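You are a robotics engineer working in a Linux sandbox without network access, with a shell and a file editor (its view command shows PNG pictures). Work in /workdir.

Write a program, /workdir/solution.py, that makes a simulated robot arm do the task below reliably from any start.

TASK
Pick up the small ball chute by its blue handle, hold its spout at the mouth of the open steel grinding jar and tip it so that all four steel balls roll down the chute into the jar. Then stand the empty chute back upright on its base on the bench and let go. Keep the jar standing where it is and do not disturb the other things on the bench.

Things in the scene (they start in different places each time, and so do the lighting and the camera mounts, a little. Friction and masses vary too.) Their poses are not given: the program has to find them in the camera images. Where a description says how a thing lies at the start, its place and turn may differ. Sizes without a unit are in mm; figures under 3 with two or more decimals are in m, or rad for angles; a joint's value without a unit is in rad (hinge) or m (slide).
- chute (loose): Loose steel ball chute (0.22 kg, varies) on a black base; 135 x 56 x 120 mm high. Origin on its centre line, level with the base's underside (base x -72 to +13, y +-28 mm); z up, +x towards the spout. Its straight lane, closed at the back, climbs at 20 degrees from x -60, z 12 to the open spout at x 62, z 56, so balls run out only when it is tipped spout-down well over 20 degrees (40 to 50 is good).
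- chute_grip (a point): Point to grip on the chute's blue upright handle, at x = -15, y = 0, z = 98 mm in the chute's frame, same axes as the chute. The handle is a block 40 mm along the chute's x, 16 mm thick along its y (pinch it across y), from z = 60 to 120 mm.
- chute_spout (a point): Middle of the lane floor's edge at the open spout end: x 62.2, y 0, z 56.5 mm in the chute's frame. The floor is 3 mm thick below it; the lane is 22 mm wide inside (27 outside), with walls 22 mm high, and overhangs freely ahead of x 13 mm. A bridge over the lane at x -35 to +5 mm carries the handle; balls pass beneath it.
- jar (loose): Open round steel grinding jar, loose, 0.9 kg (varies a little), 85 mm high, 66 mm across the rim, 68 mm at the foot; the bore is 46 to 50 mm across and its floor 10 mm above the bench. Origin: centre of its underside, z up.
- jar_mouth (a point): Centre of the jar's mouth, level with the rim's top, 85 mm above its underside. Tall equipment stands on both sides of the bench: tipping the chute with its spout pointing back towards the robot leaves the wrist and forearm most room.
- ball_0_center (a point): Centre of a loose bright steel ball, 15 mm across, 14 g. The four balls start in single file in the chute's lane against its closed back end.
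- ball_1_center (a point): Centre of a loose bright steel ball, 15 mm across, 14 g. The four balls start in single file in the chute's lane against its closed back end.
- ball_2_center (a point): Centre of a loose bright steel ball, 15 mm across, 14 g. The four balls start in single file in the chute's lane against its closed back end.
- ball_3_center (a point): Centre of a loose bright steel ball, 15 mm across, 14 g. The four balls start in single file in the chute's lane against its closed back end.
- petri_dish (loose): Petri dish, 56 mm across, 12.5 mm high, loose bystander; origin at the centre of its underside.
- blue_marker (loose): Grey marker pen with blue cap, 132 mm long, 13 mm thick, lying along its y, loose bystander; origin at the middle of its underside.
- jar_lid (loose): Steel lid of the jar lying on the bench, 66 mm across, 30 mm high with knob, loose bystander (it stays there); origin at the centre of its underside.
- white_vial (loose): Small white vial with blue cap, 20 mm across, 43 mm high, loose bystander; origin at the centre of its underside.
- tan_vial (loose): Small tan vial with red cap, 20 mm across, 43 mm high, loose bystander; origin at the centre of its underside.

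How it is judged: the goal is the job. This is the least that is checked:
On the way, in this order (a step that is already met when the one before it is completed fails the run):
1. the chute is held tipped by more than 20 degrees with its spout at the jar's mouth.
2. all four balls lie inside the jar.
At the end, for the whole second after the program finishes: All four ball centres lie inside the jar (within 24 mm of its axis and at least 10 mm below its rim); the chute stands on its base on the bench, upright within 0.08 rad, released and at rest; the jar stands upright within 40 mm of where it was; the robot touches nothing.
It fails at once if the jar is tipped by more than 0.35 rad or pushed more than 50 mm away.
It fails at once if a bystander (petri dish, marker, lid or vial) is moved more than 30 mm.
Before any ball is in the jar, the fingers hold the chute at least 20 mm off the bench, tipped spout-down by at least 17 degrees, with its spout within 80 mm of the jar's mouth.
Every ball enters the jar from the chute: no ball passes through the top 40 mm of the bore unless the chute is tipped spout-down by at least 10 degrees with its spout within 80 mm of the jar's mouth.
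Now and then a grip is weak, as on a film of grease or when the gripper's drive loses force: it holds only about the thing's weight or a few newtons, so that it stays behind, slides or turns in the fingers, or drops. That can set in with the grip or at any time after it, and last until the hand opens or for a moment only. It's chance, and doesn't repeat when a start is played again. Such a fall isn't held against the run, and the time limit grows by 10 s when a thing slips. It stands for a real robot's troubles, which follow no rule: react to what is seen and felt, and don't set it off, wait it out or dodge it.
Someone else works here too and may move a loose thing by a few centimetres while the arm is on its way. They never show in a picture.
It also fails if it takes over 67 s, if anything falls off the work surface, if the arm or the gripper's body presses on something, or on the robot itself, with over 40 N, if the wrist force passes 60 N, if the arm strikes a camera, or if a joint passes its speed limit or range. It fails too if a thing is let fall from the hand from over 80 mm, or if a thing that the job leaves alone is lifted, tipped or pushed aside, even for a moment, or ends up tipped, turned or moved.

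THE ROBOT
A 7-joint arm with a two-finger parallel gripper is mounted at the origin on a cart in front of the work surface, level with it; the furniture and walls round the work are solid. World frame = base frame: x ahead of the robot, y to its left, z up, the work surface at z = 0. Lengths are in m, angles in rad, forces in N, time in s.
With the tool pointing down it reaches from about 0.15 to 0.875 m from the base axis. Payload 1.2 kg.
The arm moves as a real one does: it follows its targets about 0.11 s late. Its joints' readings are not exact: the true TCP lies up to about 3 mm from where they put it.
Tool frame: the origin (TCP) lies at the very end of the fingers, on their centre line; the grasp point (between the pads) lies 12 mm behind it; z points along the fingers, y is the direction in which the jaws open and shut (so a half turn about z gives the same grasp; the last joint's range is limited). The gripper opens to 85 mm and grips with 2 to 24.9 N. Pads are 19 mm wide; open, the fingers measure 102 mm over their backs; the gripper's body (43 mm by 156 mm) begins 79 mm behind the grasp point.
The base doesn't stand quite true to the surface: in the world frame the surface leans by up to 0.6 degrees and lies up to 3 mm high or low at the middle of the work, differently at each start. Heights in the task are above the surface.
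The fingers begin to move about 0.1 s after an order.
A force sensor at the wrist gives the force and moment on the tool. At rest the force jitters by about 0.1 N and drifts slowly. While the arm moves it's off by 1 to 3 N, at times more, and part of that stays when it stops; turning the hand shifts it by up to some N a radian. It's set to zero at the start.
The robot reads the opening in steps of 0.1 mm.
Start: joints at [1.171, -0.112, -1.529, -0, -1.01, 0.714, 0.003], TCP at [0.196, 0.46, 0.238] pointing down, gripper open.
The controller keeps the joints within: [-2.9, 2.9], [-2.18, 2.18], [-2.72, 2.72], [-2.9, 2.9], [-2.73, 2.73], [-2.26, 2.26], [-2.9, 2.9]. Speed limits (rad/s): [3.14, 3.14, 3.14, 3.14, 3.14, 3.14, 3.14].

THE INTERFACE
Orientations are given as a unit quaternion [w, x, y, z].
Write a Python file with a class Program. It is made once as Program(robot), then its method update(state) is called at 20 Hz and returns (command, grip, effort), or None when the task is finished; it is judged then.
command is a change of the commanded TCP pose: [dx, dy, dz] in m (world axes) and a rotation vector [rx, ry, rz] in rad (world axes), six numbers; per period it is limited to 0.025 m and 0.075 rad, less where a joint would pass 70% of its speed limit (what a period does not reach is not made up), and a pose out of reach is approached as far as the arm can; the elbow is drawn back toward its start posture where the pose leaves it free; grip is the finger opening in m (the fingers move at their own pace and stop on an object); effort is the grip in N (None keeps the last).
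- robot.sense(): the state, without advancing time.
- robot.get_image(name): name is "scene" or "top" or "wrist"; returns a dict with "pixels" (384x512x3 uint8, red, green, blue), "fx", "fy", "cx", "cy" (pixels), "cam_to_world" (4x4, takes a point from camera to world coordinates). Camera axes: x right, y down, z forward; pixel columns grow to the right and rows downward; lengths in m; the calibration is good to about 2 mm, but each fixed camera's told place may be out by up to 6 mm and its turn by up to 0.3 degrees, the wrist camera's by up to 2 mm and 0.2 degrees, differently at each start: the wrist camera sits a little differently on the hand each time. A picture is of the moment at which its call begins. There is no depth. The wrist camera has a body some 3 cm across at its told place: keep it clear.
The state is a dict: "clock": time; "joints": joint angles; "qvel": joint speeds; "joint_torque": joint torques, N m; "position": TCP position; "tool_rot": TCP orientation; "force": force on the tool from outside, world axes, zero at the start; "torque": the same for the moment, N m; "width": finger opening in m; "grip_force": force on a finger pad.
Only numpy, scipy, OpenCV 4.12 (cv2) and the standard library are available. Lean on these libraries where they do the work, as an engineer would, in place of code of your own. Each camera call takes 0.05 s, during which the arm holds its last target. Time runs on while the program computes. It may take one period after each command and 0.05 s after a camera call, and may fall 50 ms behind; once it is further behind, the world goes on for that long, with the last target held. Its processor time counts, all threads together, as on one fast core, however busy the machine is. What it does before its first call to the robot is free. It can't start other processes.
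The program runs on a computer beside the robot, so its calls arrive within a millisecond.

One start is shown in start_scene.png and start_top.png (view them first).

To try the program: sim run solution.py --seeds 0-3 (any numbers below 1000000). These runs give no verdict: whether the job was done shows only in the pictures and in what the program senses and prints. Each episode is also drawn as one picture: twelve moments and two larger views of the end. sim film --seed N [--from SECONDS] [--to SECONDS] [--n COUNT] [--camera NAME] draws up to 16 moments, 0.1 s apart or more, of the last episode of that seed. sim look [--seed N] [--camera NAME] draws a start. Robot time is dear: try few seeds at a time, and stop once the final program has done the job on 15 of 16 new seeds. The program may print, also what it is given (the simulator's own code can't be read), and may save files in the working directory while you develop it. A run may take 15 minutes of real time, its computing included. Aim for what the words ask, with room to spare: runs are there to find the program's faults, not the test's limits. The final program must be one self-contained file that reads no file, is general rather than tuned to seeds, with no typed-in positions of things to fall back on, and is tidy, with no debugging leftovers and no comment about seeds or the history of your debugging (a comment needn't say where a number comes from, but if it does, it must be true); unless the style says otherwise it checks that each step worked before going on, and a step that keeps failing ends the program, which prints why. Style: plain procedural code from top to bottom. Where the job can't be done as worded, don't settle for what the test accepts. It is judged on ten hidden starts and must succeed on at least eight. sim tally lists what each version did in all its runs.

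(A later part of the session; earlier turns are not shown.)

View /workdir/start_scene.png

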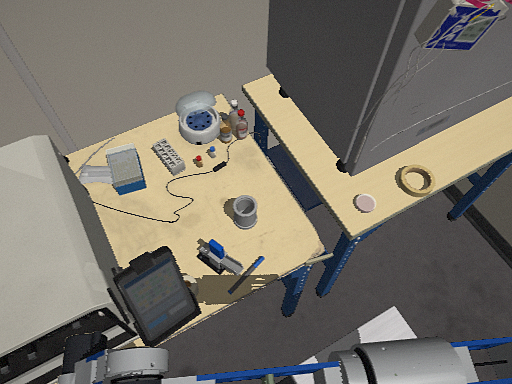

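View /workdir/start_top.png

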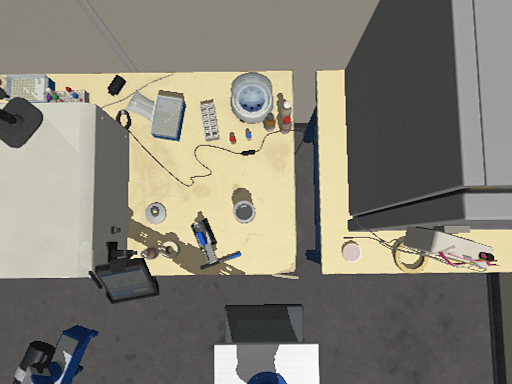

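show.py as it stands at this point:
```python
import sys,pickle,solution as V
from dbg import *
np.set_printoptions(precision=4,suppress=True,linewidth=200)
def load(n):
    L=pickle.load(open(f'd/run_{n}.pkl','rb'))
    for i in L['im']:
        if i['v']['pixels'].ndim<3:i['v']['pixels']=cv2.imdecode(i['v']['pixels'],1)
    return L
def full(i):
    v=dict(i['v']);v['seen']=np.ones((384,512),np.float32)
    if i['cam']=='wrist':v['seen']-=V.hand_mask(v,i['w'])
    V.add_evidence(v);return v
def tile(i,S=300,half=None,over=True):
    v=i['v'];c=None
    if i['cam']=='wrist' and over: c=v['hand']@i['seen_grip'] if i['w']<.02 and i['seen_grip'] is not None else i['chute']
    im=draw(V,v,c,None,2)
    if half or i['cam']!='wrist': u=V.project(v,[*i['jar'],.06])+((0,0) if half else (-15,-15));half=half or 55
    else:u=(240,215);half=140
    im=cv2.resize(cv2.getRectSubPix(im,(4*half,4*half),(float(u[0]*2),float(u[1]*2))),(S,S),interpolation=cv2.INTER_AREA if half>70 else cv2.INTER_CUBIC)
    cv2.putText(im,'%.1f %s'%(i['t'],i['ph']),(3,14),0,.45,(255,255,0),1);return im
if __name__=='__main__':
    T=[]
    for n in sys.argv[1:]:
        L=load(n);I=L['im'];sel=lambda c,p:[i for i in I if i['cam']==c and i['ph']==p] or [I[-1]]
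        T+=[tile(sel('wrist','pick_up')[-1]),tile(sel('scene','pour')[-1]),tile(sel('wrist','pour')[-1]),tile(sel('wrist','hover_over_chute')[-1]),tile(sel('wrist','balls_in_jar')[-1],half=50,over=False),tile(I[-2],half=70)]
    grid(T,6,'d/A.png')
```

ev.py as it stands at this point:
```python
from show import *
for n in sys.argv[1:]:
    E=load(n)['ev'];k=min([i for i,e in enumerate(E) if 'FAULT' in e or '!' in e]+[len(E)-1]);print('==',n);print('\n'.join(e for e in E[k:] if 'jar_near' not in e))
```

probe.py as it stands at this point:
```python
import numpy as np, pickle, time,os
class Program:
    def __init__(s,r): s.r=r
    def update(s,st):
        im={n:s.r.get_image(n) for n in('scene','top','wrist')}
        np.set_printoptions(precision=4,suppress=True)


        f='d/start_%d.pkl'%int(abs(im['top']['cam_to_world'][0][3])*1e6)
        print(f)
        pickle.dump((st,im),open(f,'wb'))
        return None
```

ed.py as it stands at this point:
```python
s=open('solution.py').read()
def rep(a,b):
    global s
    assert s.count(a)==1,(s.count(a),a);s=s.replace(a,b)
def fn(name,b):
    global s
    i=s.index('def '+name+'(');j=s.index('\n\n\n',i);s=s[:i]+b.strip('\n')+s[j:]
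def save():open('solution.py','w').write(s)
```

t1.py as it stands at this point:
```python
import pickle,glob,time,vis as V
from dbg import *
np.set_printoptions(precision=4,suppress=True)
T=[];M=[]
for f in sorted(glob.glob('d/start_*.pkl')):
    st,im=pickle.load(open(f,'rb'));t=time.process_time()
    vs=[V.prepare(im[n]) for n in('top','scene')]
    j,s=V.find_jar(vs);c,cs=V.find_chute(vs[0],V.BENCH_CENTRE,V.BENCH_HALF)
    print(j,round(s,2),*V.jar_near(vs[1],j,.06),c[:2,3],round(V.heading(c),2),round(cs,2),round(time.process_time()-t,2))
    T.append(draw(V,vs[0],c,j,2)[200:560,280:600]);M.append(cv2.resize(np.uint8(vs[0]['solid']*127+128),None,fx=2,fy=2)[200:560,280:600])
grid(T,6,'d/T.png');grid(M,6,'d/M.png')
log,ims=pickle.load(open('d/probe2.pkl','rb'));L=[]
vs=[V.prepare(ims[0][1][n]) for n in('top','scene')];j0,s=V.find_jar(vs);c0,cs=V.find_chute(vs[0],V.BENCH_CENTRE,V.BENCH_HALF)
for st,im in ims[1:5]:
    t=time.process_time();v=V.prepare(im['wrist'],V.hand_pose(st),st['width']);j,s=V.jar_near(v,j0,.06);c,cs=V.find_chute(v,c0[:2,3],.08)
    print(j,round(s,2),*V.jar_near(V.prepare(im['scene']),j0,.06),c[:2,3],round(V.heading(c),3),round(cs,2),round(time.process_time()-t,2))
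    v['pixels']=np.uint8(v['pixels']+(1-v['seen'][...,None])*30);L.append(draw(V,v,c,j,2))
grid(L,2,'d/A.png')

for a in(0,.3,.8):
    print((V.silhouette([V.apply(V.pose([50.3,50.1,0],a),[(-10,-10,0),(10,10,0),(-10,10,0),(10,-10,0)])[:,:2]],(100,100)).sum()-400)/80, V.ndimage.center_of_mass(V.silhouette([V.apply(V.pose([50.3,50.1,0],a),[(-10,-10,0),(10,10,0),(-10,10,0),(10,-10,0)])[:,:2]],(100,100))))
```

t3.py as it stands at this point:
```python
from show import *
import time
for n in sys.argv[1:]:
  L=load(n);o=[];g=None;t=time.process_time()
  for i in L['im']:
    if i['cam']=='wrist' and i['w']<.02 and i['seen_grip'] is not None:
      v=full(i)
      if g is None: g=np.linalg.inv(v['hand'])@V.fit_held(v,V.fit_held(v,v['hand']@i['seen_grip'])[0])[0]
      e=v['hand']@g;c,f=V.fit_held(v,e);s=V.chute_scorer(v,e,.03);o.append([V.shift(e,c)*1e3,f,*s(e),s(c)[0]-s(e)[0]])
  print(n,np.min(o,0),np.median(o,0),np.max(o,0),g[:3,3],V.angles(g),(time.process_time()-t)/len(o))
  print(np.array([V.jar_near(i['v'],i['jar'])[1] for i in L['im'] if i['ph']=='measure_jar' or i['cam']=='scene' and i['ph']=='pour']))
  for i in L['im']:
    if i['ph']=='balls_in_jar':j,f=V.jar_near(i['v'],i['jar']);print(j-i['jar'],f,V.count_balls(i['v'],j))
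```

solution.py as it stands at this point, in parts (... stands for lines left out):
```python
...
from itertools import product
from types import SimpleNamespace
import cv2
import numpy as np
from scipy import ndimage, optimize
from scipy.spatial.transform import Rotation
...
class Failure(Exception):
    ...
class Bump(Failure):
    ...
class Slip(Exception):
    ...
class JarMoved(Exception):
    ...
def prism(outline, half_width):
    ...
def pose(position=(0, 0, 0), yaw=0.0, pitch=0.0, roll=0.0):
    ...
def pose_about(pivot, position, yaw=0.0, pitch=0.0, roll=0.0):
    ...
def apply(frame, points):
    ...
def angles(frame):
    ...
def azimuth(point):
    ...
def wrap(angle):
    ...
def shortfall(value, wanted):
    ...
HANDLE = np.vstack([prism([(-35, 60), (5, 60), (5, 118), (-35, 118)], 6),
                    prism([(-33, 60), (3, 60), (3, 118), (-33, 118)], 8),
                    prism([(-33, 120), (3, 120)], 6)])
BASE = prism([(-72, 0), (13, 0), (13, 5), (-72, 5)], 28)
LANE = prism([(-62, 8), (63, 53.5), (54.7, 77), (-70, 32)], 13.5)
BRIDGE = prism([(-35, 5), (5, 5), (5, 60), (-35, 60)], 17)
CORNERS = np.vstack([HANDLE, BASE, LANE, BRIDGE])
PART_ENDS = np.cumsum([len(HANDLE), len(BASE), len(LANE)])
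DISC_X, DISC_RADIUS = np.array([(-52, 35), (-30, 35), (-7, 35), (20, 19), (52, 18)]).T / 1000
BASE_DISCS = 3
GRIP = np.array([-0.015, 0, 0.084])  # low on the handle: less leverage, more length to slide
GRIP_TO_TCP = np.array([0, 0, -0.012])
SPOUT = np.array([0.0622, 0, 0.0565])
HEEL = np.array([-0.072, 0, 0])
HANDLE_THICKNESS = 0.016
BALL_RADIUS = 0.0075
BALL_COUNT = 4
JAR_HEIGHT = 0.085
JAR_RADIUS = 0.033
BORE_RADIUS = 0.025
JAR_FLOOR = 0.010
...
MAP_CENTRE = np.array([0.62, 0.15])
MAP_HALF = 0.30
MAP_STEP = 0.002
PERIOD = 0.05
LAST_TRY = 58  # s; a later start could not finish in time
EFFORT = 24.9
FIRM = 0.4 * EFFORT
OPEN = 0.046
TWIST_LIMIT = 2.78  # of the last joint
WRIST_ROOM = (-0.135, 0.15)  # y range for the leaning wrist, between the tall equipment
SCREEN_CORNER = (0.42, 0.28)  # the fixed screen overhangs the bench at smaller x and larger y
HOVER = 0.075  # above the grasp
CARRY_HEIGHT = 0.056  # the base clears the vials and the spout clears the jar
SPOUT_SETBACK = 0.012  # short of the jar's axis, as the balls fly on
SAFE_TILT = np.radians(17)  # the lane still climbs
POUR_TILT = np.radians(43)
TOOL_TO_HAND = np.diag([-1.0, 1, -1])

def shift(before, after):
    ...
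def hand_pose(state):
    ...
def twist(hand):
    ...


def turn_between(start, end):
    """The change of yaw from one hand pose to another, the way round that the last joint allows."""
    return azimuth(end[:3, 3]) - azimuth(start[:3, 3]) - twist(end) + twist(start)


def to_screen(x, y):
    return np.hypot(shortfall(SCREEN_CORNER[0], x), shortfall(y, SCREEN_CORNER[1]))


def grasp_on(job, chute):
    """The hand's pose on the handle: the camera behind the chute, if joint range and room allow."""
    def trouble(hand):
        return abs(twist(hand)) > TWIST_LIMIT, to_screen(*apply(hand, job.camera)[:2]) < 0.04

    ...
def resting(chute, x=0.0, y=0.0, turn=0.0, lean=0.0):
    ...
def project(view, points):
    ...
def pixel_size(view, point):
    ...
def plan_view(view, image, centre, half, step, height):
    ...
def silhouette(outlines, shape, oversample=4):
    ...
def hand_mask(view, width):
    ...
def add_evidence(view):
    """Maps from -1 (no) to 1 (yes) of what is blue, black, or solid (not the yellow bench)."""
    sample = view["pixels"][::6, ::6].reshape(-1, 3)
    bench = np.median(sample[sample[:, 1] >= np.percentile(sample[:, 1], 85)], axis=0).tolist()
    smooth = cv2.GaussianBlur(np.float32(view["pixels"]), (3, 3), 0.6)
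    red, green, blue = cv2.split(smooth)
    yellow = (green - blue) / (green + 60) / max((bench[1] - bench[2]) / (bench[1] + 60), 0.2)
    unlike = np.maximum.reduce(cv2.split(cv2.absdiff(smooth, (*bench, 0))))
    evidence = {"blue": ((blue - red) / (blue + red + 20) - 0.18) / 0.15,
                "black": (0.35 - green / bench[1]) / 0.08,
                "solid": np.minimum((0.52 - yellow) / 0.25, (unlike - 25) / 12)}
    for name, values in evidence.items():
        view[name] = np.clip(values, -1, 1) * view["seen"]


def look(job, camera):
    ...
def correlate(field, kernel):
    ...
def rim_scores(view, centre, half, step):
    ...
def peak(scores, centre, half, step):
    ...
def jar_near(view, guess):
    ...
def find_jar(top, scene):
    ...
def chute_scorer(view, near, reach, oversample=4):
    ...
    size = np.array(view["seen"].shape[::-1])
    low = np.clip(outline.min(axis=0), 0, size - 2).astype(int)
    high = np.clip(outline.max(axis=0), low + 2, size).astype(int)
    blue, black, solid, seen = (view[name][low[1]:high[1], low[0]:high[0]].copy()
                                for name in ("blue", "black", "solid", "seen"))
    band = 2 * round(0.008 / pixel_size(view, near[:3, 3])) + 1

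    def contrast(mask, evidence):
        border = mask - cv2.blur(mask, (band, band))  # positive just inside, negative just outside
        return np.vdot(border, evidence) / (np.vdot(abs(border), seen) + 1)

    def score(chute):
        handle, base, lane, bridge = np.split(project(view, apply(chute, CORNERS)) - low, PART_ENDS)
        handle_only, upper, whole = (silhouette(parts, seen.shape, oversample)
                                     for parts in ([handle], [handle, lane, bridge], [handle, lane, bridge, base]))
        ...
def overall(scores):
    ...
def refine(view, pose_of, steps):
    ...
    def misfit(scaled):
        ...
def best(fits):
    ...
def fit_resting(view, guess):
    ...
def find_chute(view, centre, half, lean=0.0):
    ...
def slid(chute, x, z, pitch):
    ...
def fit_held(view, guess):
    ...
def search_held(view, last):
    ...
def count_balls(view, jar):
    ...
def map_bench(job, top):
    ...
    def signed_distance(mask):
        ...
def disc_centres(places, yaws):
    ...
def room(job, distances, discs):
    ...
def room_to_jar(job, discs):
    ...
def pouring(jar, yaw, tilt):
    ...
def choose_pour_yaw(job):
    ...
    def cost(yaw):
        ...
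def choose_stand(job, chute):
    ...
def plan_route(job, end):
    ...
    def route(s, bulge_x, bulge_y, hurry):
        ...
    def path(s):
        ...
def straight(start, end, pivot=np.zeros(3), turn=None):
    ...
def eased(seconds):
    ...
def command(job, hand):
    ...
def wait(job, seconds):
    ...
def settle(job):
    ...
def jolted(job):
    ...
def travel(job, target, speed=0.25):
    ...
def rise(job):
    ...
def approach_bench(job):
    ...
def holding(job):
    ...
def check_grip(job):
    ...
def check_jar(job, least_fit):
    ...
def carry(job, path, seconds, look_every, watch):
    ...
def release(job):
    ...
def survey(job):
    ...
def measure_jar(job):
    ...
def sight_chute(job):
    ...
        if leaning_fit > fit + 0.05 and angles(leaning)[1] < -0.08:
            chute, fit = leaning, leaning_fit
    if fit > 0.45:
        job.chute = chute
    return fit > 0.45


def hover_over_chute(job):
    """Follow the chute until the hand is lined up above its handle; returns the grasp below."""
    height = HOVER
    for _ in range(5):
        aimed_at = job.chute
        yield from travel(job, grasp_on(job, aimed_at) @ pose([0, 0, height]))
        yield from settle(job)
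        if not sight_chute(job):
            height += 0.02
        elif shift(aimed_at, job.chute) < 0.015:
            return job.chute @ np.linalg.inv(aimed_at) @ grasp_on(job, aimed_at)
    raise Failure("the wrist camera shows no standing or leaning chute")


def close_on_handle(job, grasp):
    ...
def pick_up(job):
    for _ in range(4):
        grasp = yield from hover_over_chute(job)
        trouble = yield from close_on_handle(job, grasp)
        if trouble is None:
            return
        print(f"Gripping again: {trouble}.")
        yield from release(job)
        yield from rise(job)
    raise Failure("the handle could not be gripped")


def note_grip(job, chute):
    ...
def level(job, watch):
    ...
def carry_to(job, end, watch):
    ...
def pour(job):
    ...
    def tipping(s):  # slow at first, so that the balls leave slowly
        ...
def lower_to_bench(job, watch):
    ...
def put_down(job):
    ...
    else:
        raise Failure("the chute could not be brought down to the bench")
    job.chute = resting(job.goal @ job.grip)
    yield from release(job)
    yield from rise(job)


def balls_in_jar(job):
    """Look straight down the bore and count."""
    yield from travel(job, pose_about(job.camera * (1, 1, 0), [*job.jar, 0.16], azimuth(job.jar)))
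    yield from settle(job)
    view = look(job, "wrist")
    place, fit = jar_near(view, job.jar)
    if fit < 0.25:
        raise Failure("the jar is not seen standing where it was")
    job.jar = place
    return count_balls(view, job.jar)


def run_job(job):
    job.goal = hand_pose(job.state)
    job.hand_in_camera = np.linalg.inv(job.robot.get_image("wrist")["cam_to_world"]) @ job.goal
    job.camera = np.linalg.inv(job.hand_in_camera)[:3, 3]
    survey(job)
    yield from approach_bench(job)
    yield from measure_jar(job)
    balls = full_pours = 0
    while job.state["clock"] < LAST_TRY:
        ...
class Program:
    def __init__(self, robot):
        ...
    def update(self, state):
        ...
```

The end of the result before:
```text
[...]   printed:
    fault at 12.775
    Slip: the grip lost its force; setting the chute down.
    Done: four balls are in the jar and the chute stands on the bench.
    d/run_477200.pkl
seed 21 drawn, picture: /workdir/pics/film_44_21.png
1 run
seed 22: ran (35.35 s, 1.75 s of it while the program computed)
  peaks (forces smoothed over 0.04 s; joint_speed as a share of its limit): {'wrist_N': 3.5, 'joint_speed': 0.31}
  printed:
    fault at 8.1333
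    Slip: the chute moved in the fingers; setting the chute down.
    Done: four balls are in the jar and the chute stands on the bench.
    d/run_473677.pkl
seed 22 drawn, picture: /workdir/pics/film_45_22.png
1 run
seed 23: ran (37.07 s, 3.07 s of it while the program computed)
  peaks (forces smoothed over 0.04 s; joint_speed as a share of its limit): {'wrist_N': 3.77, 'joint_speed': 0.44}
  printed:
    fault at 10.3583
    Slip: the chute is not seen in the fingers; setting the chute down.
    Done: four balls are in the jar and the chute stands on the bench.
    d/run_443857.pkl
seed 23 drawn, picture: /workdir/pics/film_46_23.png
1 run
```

```bash
cd /workdir; rm -f d/A.png; python3 show.py 435279 437465 463569 477200 443857; python3 ev.py 463569 443857 | cut -c1-130 | grep -v '> '; python3 -c "
from show import *
import glob
for f in glob.glob('d/run_*'):
  E=pickle.load(open(f,'rb'))['ev'];print(f,[e.split()[-1][:5] for e in E if 'find_chute' in e or 'yaw' in e][:4])"
```

View /workdir/d/A.png

```text
== 463569
17.57 FAULT
17.77 ! pour Slip('the chute moved in the fingers') [-0.0458  0.     -0.0645] [ 3.1416 -0.4098  0.    ]
24.19 find_chute [ 0.5295  0.0468  0.     -2.5846  0.      0.    ] 0.796
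24.19 find_chute [ 0.5781  0.0752  0.0146  0.5315 -0.2038  0.    ] 0.528
24.19 find_chute [ 0.5913  0.0909  0.0448  0.6453 -0.6709  0.    ] 0.475
25.82 count_balls 0
26.97 find_chute [ 0.5295  0.0468  0.     -2.5822  0.      0.    ] 0.812
26.97 find_chute [ 0.5296  0.0467  0.     -2.5743  0.      0.    ] 0.796
26.97 find_chute [ 0.5894  0.0893  0.0432  0.6466 -0.644  -0.    ] 0.484
30.68 choose_pour_yaw 3.561592653589794
42.43 find_chute [ 0.5564  0.065   0.     -2.5703  0.      0.    ] 0.797
43.82 count_balls 4
== 443857
10.36 FAULT
10.66 search_held [ 0.6269  0.0731  0.0202  1.3627  0.0659 -0.0063] 0.216
10.66 ! pour Slip('the chute is not seen in the fingers') [-0.0161  0.     -0.0721] [3.1416 0.0002 0.    ]
11.28 search_held [ 0.6285  0.1189  0.0299  1.4105 -0.4624 -0.0014] 0.278
13.32 find_chute [0.6361 0.0885 0.     0.944  0.     0.    ] 0.787
13.32 find_chute [ 0.6041  0.0372  0.017  -2.1416 -0.2378  0.    ] 0.534
13.32 find_chute [ 0.5976  0.0294  0.0413 -2.1384 -0.6113  0.    ] 0.407
14.90 find_chute [0.6364 0.0867 0.     0.9266 0.     0.    ] 0.823
14.90 find_chute [0.6365 0.0869 0.     0.9279 0.     0.    ] 0.82
14.90 find_chute [ 0.6009  0.0326  0.0445 -2.1363 -0.6654  0.    ] 0.515
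16.12 find_chute [0.6363 0.0869 0.     0.9275 0.     0.    ] 0.847
16.12 find_chute [ 0.6458  0.101   0.0145  0.9362 -0.2032  0.    ] 0.603
16.12 find_chute [ 0.5959  0.0252  0.043  -2.127  -0.6408  0.    ] 0.511
19.79 choose_pour_yaw 3.0415926535897935
33.99 find_chute [0.5571 0.0382 0.     3.1205 0.     0.    ] 0.826
35.62 count_balls 4
d/run_449104.pkl ['0.842', '0.814', '3.001', '0.8']
d/run_463569.pkl ['0.804', '0.755', '3.561', '0.796']
d/run_437209.pkl ['0.666', '0.775', '3.201', '0.807']
d/run_459533.pkl ['0.538', '0.836', '3.321', '0.756']
d/run_449031.pkl ['0.677', '0.499', '3.281', '0.522']
d/run_442960.pkl ['0.567', '0.602', '3.281', '0.567']
d/run_473677.pkl ['0.781', '0.741', '0.742', '0.735']
d/run_443857.pkl ['0.688', '0.826', '3.041', '0.787']
d/run_452847.pkl ['0.644', '0.714', '3.721', '0.754']
d/run_475659.pkl ['0.765', '0.733', '3.201', '0.724']
d/run_441560.pkl ['0.77', '0.643', '3.521', '0.68']
d/run_442198.pkl ['0.762', '0.794', '3.121', '0.781']
d/run_435279.pkl ['0.734', '0.6', '3.561', '0.603']
d/run_437465.pkl ['0.715', '0.738', '3.401', '0.75']
d/run_464200.pkl ['0.516', '0.794', '3.281', '0.781']
d/run_445702.pkl ['0.7', '0.735', '3.281', '0.722']
d/run_460152.pkl ['0.787', '0.777', '3.281', '0.488']
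d/run_477200.pkl ['0.511', '0.806', '2.961', '0.795']
d/run_459819.pkl ['0.524', '0.804', '3.081', '0.804']
```

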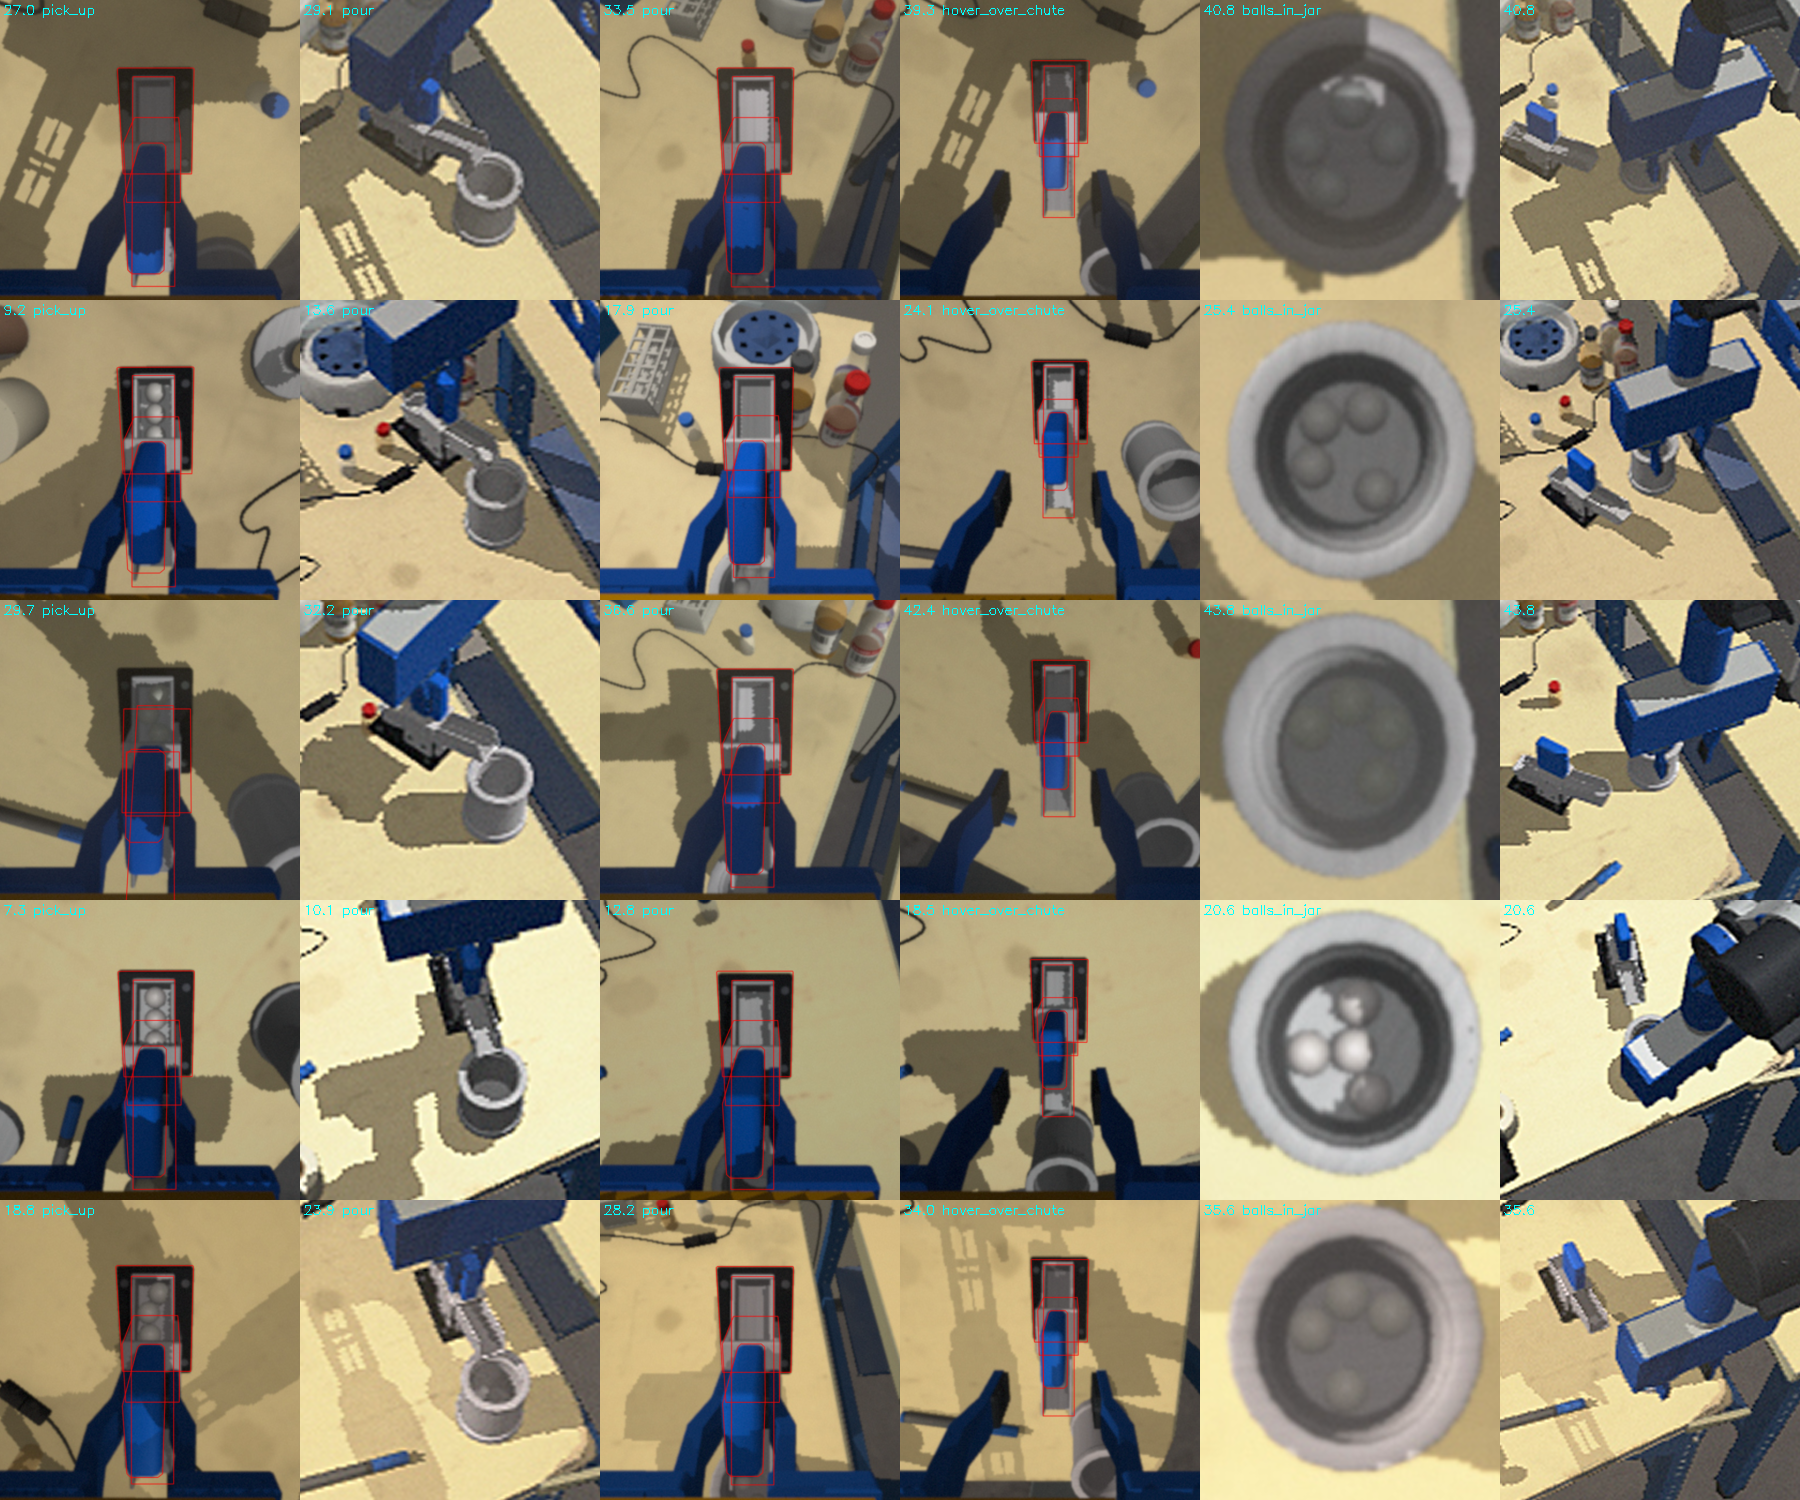

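```bash
cd /workdir; export OMP_NUM_THREADS=1; sim run probe.py --seeds 30-53 >/dev/null; cat > t6.py <<'E'
from show import *
import glob
np.set_printoptions(precision=2)
ob=V.best;rec=[]
def nb(f):
    f=list(f);rec.append(sorted(x[1] for x in f));return ob(f)
V.best=nb;o=[];T=[]
for f in sorted(glob.glob('d/start_*.pkl')):
    st,im=pickle.load(open(f,'rb'));t,s=(full(dict(v=im[n],cam=n)) for n in('top','scene'));rec.clear()
    j,js=V.find_jar(t,s);c,cs=V.find_chute(t,V.MAP_CENTRE,V.MAP_HALF);o.append([js,cs,([0,0]+rec[-1])[-2]])
    T.append(cv2.resize(draw(V,t,c,j,2)[250:570,290:610],(200,200),interpolation=cv2.INTER_AREA))
print(np.array(o).T);grid(T,9,'d/A.png')
o=[]
for f in sorted(glob.glob('d/run_*.pkl')):
    I=load(f[6:-4])['im'];k=[k for k,i in enumerate(I) if i['ph']=='hover_over_chute'][0];i=I[k];ref=I[k+1]['chute'];p=np.float32(i['v']['pixels']);r=[]
    for q in(p,p*.8+30,p*(.88,1,1.15),p*(1.12,1,.87)):
        i['v']['pixels']=np.uint8(q.clip(0,255));v=full(i);c,s=ob([V.find_chute(v,ref[:2,3],.09),V.fit_resting(v,i['chute'])]);r+=[s,V.shift(c,ref)*1e3]
    o.append(r)
print(np.array(o).T)
E
python3 t6.py;  python3 - <<'E'
from ed import *
rep('''        return np.vdot(border, evidence) / (np.vdot(abs(border), seen) + 1)''','''        weights = abs(border) * seen
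        total = weights.sum() + 1
        centred = evidence - np.vdot(weights, evidence) / total
        spread = np.sqrt(np.vdot(weights, centred * centred) / total + 0.03)
        return np.vdot(border * seen, centred) / (total * spread)''')
rep('''    def contrast(mask, evidence):
''','''    def contrast(mask, evidence):
        """Normalised correlation of the evidence with the two sides of the mask's border."""
''')
rep('- 0.18) / 0.15','- 0.15) / 0.15')
fn('balls_in_jar','''
def balls_in_jar(job):
    """Look straight down the bore and count; if some seem missing, again with the shadows shifted."""
    count = 0
    for turn in (0, -0.9):
        yield from travel(job, pose_about(job.camera * (1, 1, 0), [*job.jar, 0.16], azimuth(job.jar) + turn))
        yield from settle(job)
        view = look(job, "wrist")
        job.jar, fit = jar_near(view, job.jar)
        if fit < 0.25:
            raise Failure("the jar is not seen standing where it was")
        count = max(count, count_balls(view, job.jar))
        if count in (0, BALL_COUNT):
            break
    return count
''')
save()
E
python3 t6.py; python3 t3.py 449031 435279 442960 452847 437465
```

View /workdir/d/A.png

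```text
[[0.8  0.72 0.74 0.78 0.73 0.78 0.79 0.66 0.71 0.76 0.72 0.74 0.63 0.72 0.73 0.71 0.76 0.77 0.7  0.75 0.73 0.68 0.77 0.75 0.75 0.79 0.73 0.78 0.66 0.74 0.8  0.74 0.74 0.75 0.74 0.72 0.76 0.71 0.74
  0.72 0.73 0.78]
 [0.59 0.75 0.79 0.73 0.68 0.72 0.53 0.62 0.77 0.75 0.42 0.69 0.57 0.75 0.55 0.7  0.63 0.57 0.7  0.77 0.64 0.72 0.8  0.78 0.69 0.74 0.54 0.76 0.52 0.78 0.74 0.5  0.55 0.72 0.75 0.38 0.79 0.65 0.72
  0.76 0.79 0.81]
 [0.18 0.24 0.19 0.17 0.22 0.18 0.14 0.09 0.25 0.21 0.   0.23 0.08 0.27 0.19 0.19 0.15 0.1  0.24 0.21 0.26 0.2  0.2  0.35 0.26 0.26 0.   0.26 0.15 0.24 0.18 0.   0.32 0.18 0.17 0.   0.19 0.14 0.24
  0.19 0.15 0.27]]
[[0.6  0.78 0.73 0.64 0.72 0.6  0.83 0.74 0.51 0.77 0.72 0.84 0.81 0.78 0.75 0.79 0.74 0.73 0.8 ]
 [0.   0.59 0.41 0.73 0.54 0.93 0.33 1.02 0.11 0.63 0.2  0.14 0.58 0.4  0.1  0.72 0.   0.78 0.43]
 [0.45 0.64 0.63 0.39 0.65 0.4  0.75 0.63 0.33 0.63 0.59 0.74 0.63 0.64 0.53 0.7  0.61 0.47 0.68]
 [1.51 0.94 0.33 0.73 0.7  2.18 0.21 0.29 0.73 0.28 1.18 0.2  1.05 0.44 0.51 0.54 0.7  0.94 0.44]
 [0.54 0.62 0.64 0.62 0.67 0.55 0.75 0.7  0.52 0.68 0.61 0.79 0.64 0.61 0.69 0.7  0.63 0.65 0.65]
 [0.39 0.18 0.72 0.23 0.64 2.09 0.42 0.84 1.09 0.55 0.45 0.2  0.64 0.79 1.   0.4  0.64 0.98 0.96]
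 [0.49 0.7  0.67 0.46 0.66 0.44 0.78 0.67 0.26 0.69 0.67 0.78 0.75 0.74 0.61 0.73 0.67 0.6  0.76]
 [0.95 0.83 0.82 1.44 0.86 2.12 0.44 0.61 8.   1.   0.54 0.66 0.94 1.12 1.05 0.45 1.45 0.81 0.08]]
[[0.8  0.72 0.74 0.78 0.73 0.78 0.79 0.66 0.71 0.76 0.72 0.74 0.63 0.72 0.73 0.71 0.76 0.77 0.7  0.75 0.73 0.68 0.77 0.75 0.75 0.79 0.73 0.78 0.66 0.74 0.8  0.74 0.74 0.75 0.74 0.72 0.76 0.71 0.74
  0.72 0.73 0.78]
 [0.75 0.84 0.84 0.8  0.8  0.8  0.74 0.77 0.85 0.83 0.61 0.81 0.67 0.85 0.72 0.81 0.76 0.74 0.8  0.85 0.78 0.8  0.85 0.84 0.8  0.84 0.72 0.84 0.72 0.86 0.84 0.71 0.75 0.81 0.85 0.61 0.87 0.81 0.8
  0.83 0.85 0.88]
 [0.29 0.31 0.29 0.3  0.33 0.28 0.27 0.27 0.35 0.26 0.   0.29 0.14 0.41 0.25 0.25 0.28 0.26 0.3  0.31 0.36 0.32 0.27 0.47 0.33 0.36 0.15 0.34 0.28 0.32 0.23 0.29 0.28 0.25 0.3  0.16 0.35 0.15 0.32
  0.26 0.26 0.4 ]]
[[0.74 0.84 0.8  0.82 0.79 0.75 0.87 0.81 0.7  0.83 0.8  0.87 0.86 0.84 0.85 0.85 0.81 0.83 0.84]
 [0.38 0.16 0.79 0.26 0.47 0.65 0.05 0.48 0.98 0.68 0.55 0.32 0.24 0.41 0.4  0.43 0.66 0.4  0.06]
 [0.63 0.78 0.74 0.7  0.77 0.59 0.84 0.77 0.6  0.77 0.75 0.84 0.79 0.8  0.76 0.81 0.76 0.73 0.8 ]
 [0.44 0.19 0.61 0.24 0.87 1.66 0.44 0.51 0.21 0.38 0.36 0.16 0.33 0.32 0.47 0.29 0.05 0.33 0.15]
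 [0.72 0.76 0.77 0.8  0.81 0.73 0.85 0.83 0.7  0.81 0.75 0.87 0.79 0.77 0.82 0.84 0.8  0.8  0.8 ]
 [0.67 0.49 0.97 0.71 0.93 2.34 0.47 0.86 0.86 0.36 0.85 0.19 1.26 0.9  1.22 0.33 0.42 1.   1.05]
 [0.65 0.78 0.75 0.71 0.73 0.65 0.84 0.75 0.57 0.78 0.75 0.84 0.81 0.81 0.78 0.8  0.75 0.75 0.81]
 [0.42 0.63 0.64 0.83 0.93 0.69 0.26 0.97 0.5  0.82 0.33 0.25 0.64 0.42 0.29 0.54 0.62 0.75 0.32]]
449031 [ 0.      0.7327  0.783   0.6369  0.6045 -0.0005] [1.7542 0.7836 0.8221 0.7114 0.6484 0.0171] [6.4608 0.8133 0.8738 0.7733 0.812  0.0412] [-0.0154  0.0005 -0.0806] [-3.1416  0.0661  0.    ] 0.06938792177272726
[0.6135 0.6949 0.7913 0.7964 0.7918 0.7541 0.7874 0.7716 0.7114 0.6544 0.63  ]
[-0.001 -0.001] 0.6550473 4
435279 [ 0.      0.7422  0.7393  0.6588  0.6732 -0.0019] [1.5898 0.7761 0.8039 0.7069 0.7422 0.0222] [2.7958 0.7955 0.8269 0.7807 0.7982 0.0585] [-0.0152  0.0004 -0.0738] [3.1416 0.0188 0.    ] 0.06278009677884616
[0.7109 0.7874 0.3018 0.3323 0.7913 0.6472 0.6637 0.7902 0.6923 0.651 ]
[ 0.    -0.001] 0.59150153 3
[0. 0.] 0.5938839 3
442960 [ 0.      0.7844  0.8214  0.6949  0.6522 -0.0019] [0.4642 0.7985 0.8723 0.725  0.7039 0.0085] [3.0928 0.8199 0.8805 0.7466 0.7992 0.0264] [-0.0159  0.0036 -0.0816] [3.1416 0.0454 0.    ] 0.061443787375
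[0.5916 0.7923 0.7552 0.7449 0.739  0.7571 0.661  0.6849]
[-0.001 -0.001] 0.61742955 4
452847 [ 0.      0.6366  0.6488  0.5334  0.5438 -0.0126] [0.     0.7992 0.8722 0.6826 0.7438 0.    ] [2.9047 0.8425 0.8998 0.7462 0.8538 0.0279] [ 0.0122  0.0013 -0.0779] [-0.     -0.0214 -0.    ] 0.06469322544262296
[0.4213 0.4105 0.5331 0.5889 0.5865 0.6371 0.5678 0.4812 0.4787]
[-0.002 -0.001] 0.647655 4
437465 [ 0.      0.7552  0.8559  0.7187  0.5495 -0.0027] [0.2603 0.7982 0.8795 0.7565 0.7081 0.    ] [0.9935 0.8546 0.8912 0.8009 0.8351 0.0049] [-0.0158  0.0004 -0.0811] [3.1416 0.0219 0.    ] 0.05679461686440683
[0.6536 0.7883 0.7832 0.7894 0.3755 0.6381 0.5744 0.619 ]
[-0.001  0.   ] 0.6088382 4
```

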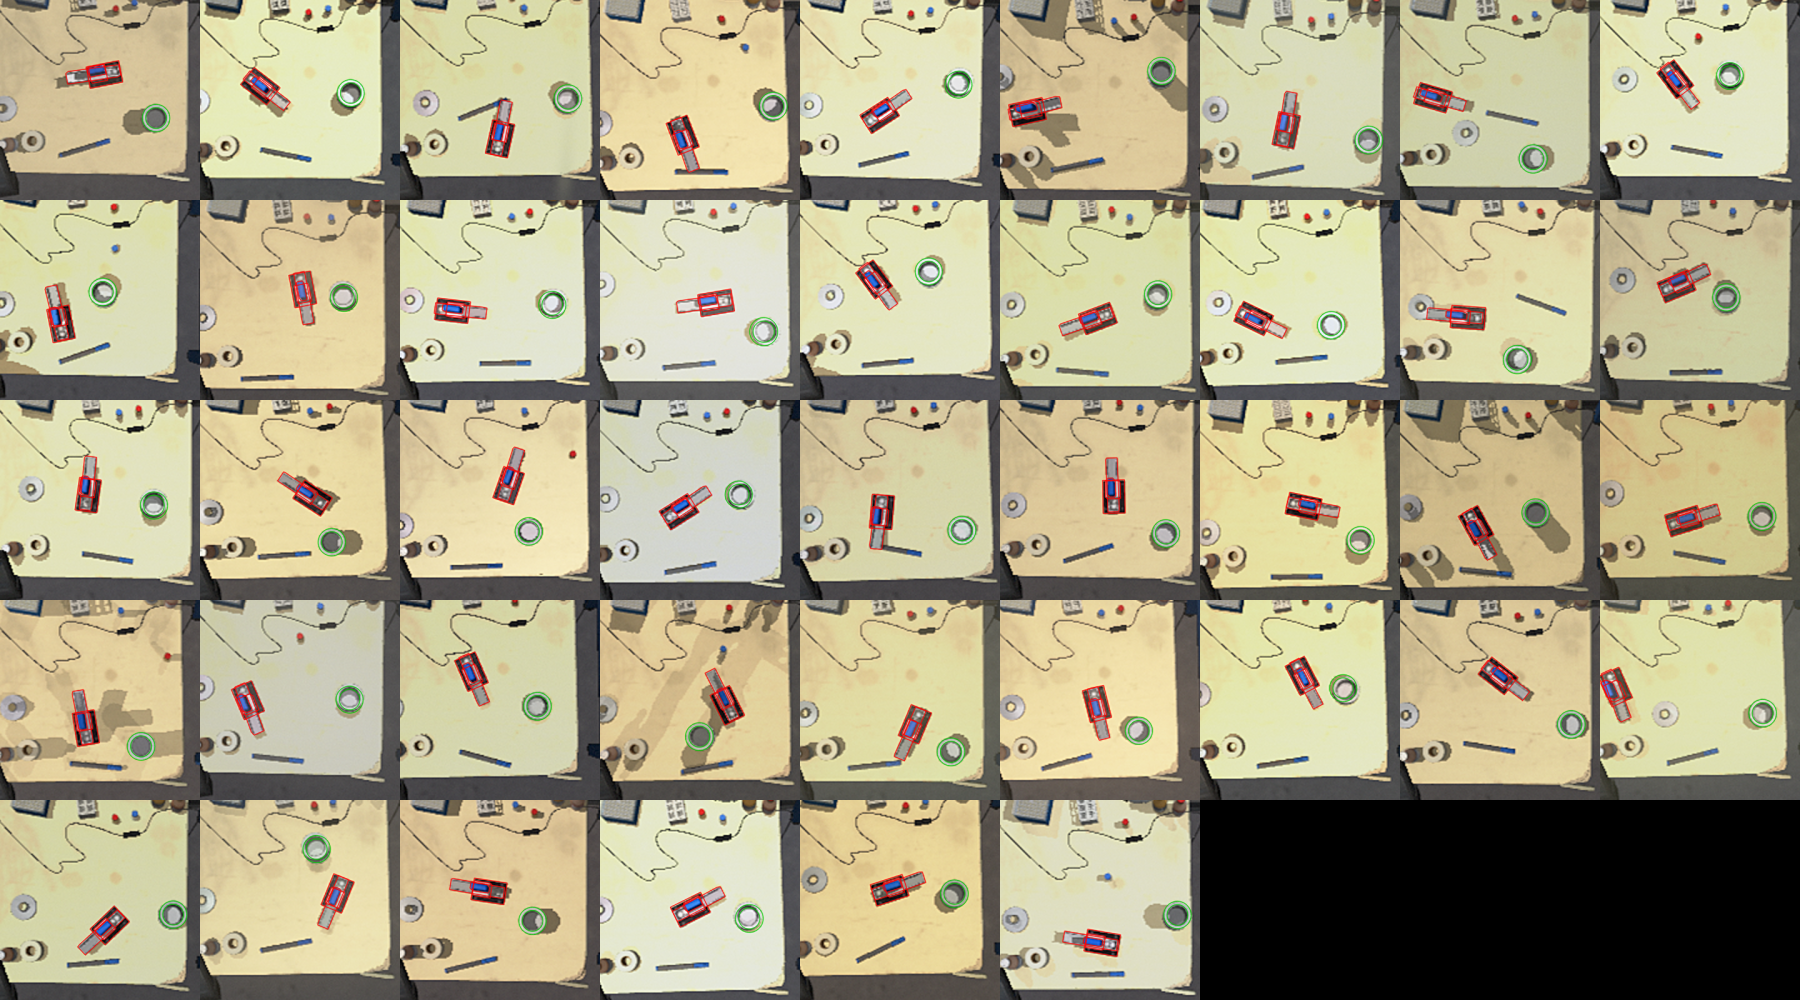

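```bash
cd /workdir; export OMP_NUM_THREADS=1; python3 - <<'E'
from ed import *
import ed
fn('to_screen','''
def to_screen(x, y):
    return np.minimum(np.hypot(shortfall(SCREEN_CORNER[0], x), shortfall(y, SCREEN_CORNER[1])), MACHINE_SIDE - y)
''')
ed.s=ed.s.replace('to_screen','to_keep_out')
rep('HOVER = 0.075','MACHINE_SIDE = 0.42  # the fixed machine that carries it stands at larger y\nHOVER = 0.075')
save()
E
python3 - <<'E'
from show import *
import glob
from types import SimpleNamespace as NS
T=[]
for f in sorted(glob.glob('d/start_*.pkl')):
    st,im=pickle.load(open(f,'rb'))
    job=NS(robot=NS(get_image=im.get),top_error=0,camera=np.array([.08,-.01,.15]));V.survey(job)
    h=V.grasp_on(job,job.chute);job.grip=np.linalg.inv(h)@job.chute;job.goal=V.pose([0,0,.056])@h
    y=V.choose_pour_yaw(job);e=V.pouring(job.jar,y,0);p,sec,cl=V.plan_route(job,e)
    I=np.uint8(V.plan_view(im['top'],im['top']['pixels'],V.MAP_CENTRE,.3,.002,.02))[:,:,::-1].copy()
    for m,c in(job.to_clutter,(255,200,0)),(job.to_things,(255,0,255)),(job.to_big,(100,0,100)):I[m<0]=c
    for c,col in[(p(s),(0,160,0)) for s in (.25,.5,.75)]+[(e,(0,0,255)),(V.choose_stand(job,e),(255,0,0))]:
        cv2.polylines(I,[cv2.convexHull(np.int32((V.apply(c,V.BASE)[:,:2]-V.MAP_CENTRE+.3)/.002)[:,::-1].copy())],True,col,1)
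    I=I[::-1,::-1][30:290,20:285].copy();cv2.putText(I,'%d %s %s'%(np.degrees(V.wrap(y)),cl,'AB'[int(job.grip[0,0]>0)]),(5,255),0,.5,(0,255,255),1);T.append(I)
grid(T,7,'d/A.png')
for n,a,b in(445702,14.4,15.4),(443857,10.3,11.4),(460152,11.3,11.8),(463569,17.5,18.6),(477200,12.7,13.5):
    for i in load(n)['im']:
        if a<i['t']<b and i['cam']=='wrist':
            v=full(i);e=v['hand']@i['seen_grip'];c,f=V.search_held(v,e);s=V.chute_scorer(v,e,.04);print(n,round(i['t'],2),s(e),s(c),round(f,2),round(V.fit_held(v,e)[1],2),round(V.shift(e,c),4))
for i in load(460152)['im']:
    if 13<i['t']<19 and i['cam']=='wrist':print([np.round((V.angles(c)[1],f),2) for c,f in(V.find_chute(full(i),V.apply(i['chute'],V.GRIP)[:2],.09,l) for l in(0,.3,.6))])
E
```

View /workdir/d/A.png

```text
445702 14.5 [0.8279 0.7176 0.6722] [0.8458 0.7188 0.7166] 0.78 0.78 0.0017
445702 14.65 [0.5648 0.4179 0.418 ] [0.846  0.7309 0.8005] 0.81 0.57 0.0228
445702 15.32 [-0.086   0.012   0.1559] [ 0.4534 -0.0308  0.2549] 0.29 0.12 0.0898
443857 10.36 [0.8945 0.8067 0.8296] [0.8981 0.8165 0.8398] 0.86 0.86 0.0009
443857 10.66 [0.1369 0.2913 0.2252] [0.4206 0.1559 0.2864] 0.31 0.28 0.0373
443857 11.28 [ 0.2299 -0.0389  0.1922] [0.4575 0.2949 0.1618] 0.32 0.21 0.0691
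460152 11.38 [0.8453 0.7896 0.8109] [0.8801 0.747  0.8201] 0.84 0.83 0.0009
460152 11.53 [0.6216 0.4441 0.5036] [0.8753 0.755  0.8183] 0.83 0.82 0.0166
460152 11.72 [0.1112 0.1513 0.2203] [0.9437 0.6627 0.6699] 0.8 0.52 0.0866
463569 17.62 [0.7942 0.6161 0.6039] [0.8674 0.7779 0.7701] 0.82 0.81 0.0068
463569 17.77 [0.3417 0.0978 0.3372] [0.8452 0.7911 0.7493] 0.81 0.49 0.0551
463569 18.04 [0.765  0.4597 0.4261] [0.8545 0.7632 0.7266] 0.8 0.79 0.0174
463569 18.24 [0.8356 0.4916 0.4304] [0.7534 0.7359 0.7067] 0.73 0.66 0.0166
463569 18.44 [0.8351 0.4914 0.4291] [0.8407 0.7712 0.7155] 0.78 0.66 0.0162
477200 12.82 [0.8173 0.7654 0.7203] [0.8553 0.7951 0.8269] 0.83 0.82 0.0034
477200 13.03 [0.8016 0.7025 0.6784] [0.8607 0.7906 0.8095] 0.83 0.83 0.0044
477200 13.22 [0.7386 0.535  0.5793] [0.8614 0.781  0.8133] 0.83 0.82 0.0086
477200 13.43 [0.8572 0.7758 0.8183] [0.8587 0.7743 0.8185] 0.83 0.83 0.0001
[array([0.  , 0.51]), array([-0.41,  0.78]), array([-0.41,  0.78])]
[array([0.  , 0.59]), array([-0.39,  0.75]), array([-0.58,  0.67])]
[array([0.  , 0.58]), array([-0.41,  0.76]), array([-0.63,  0.66])]
```

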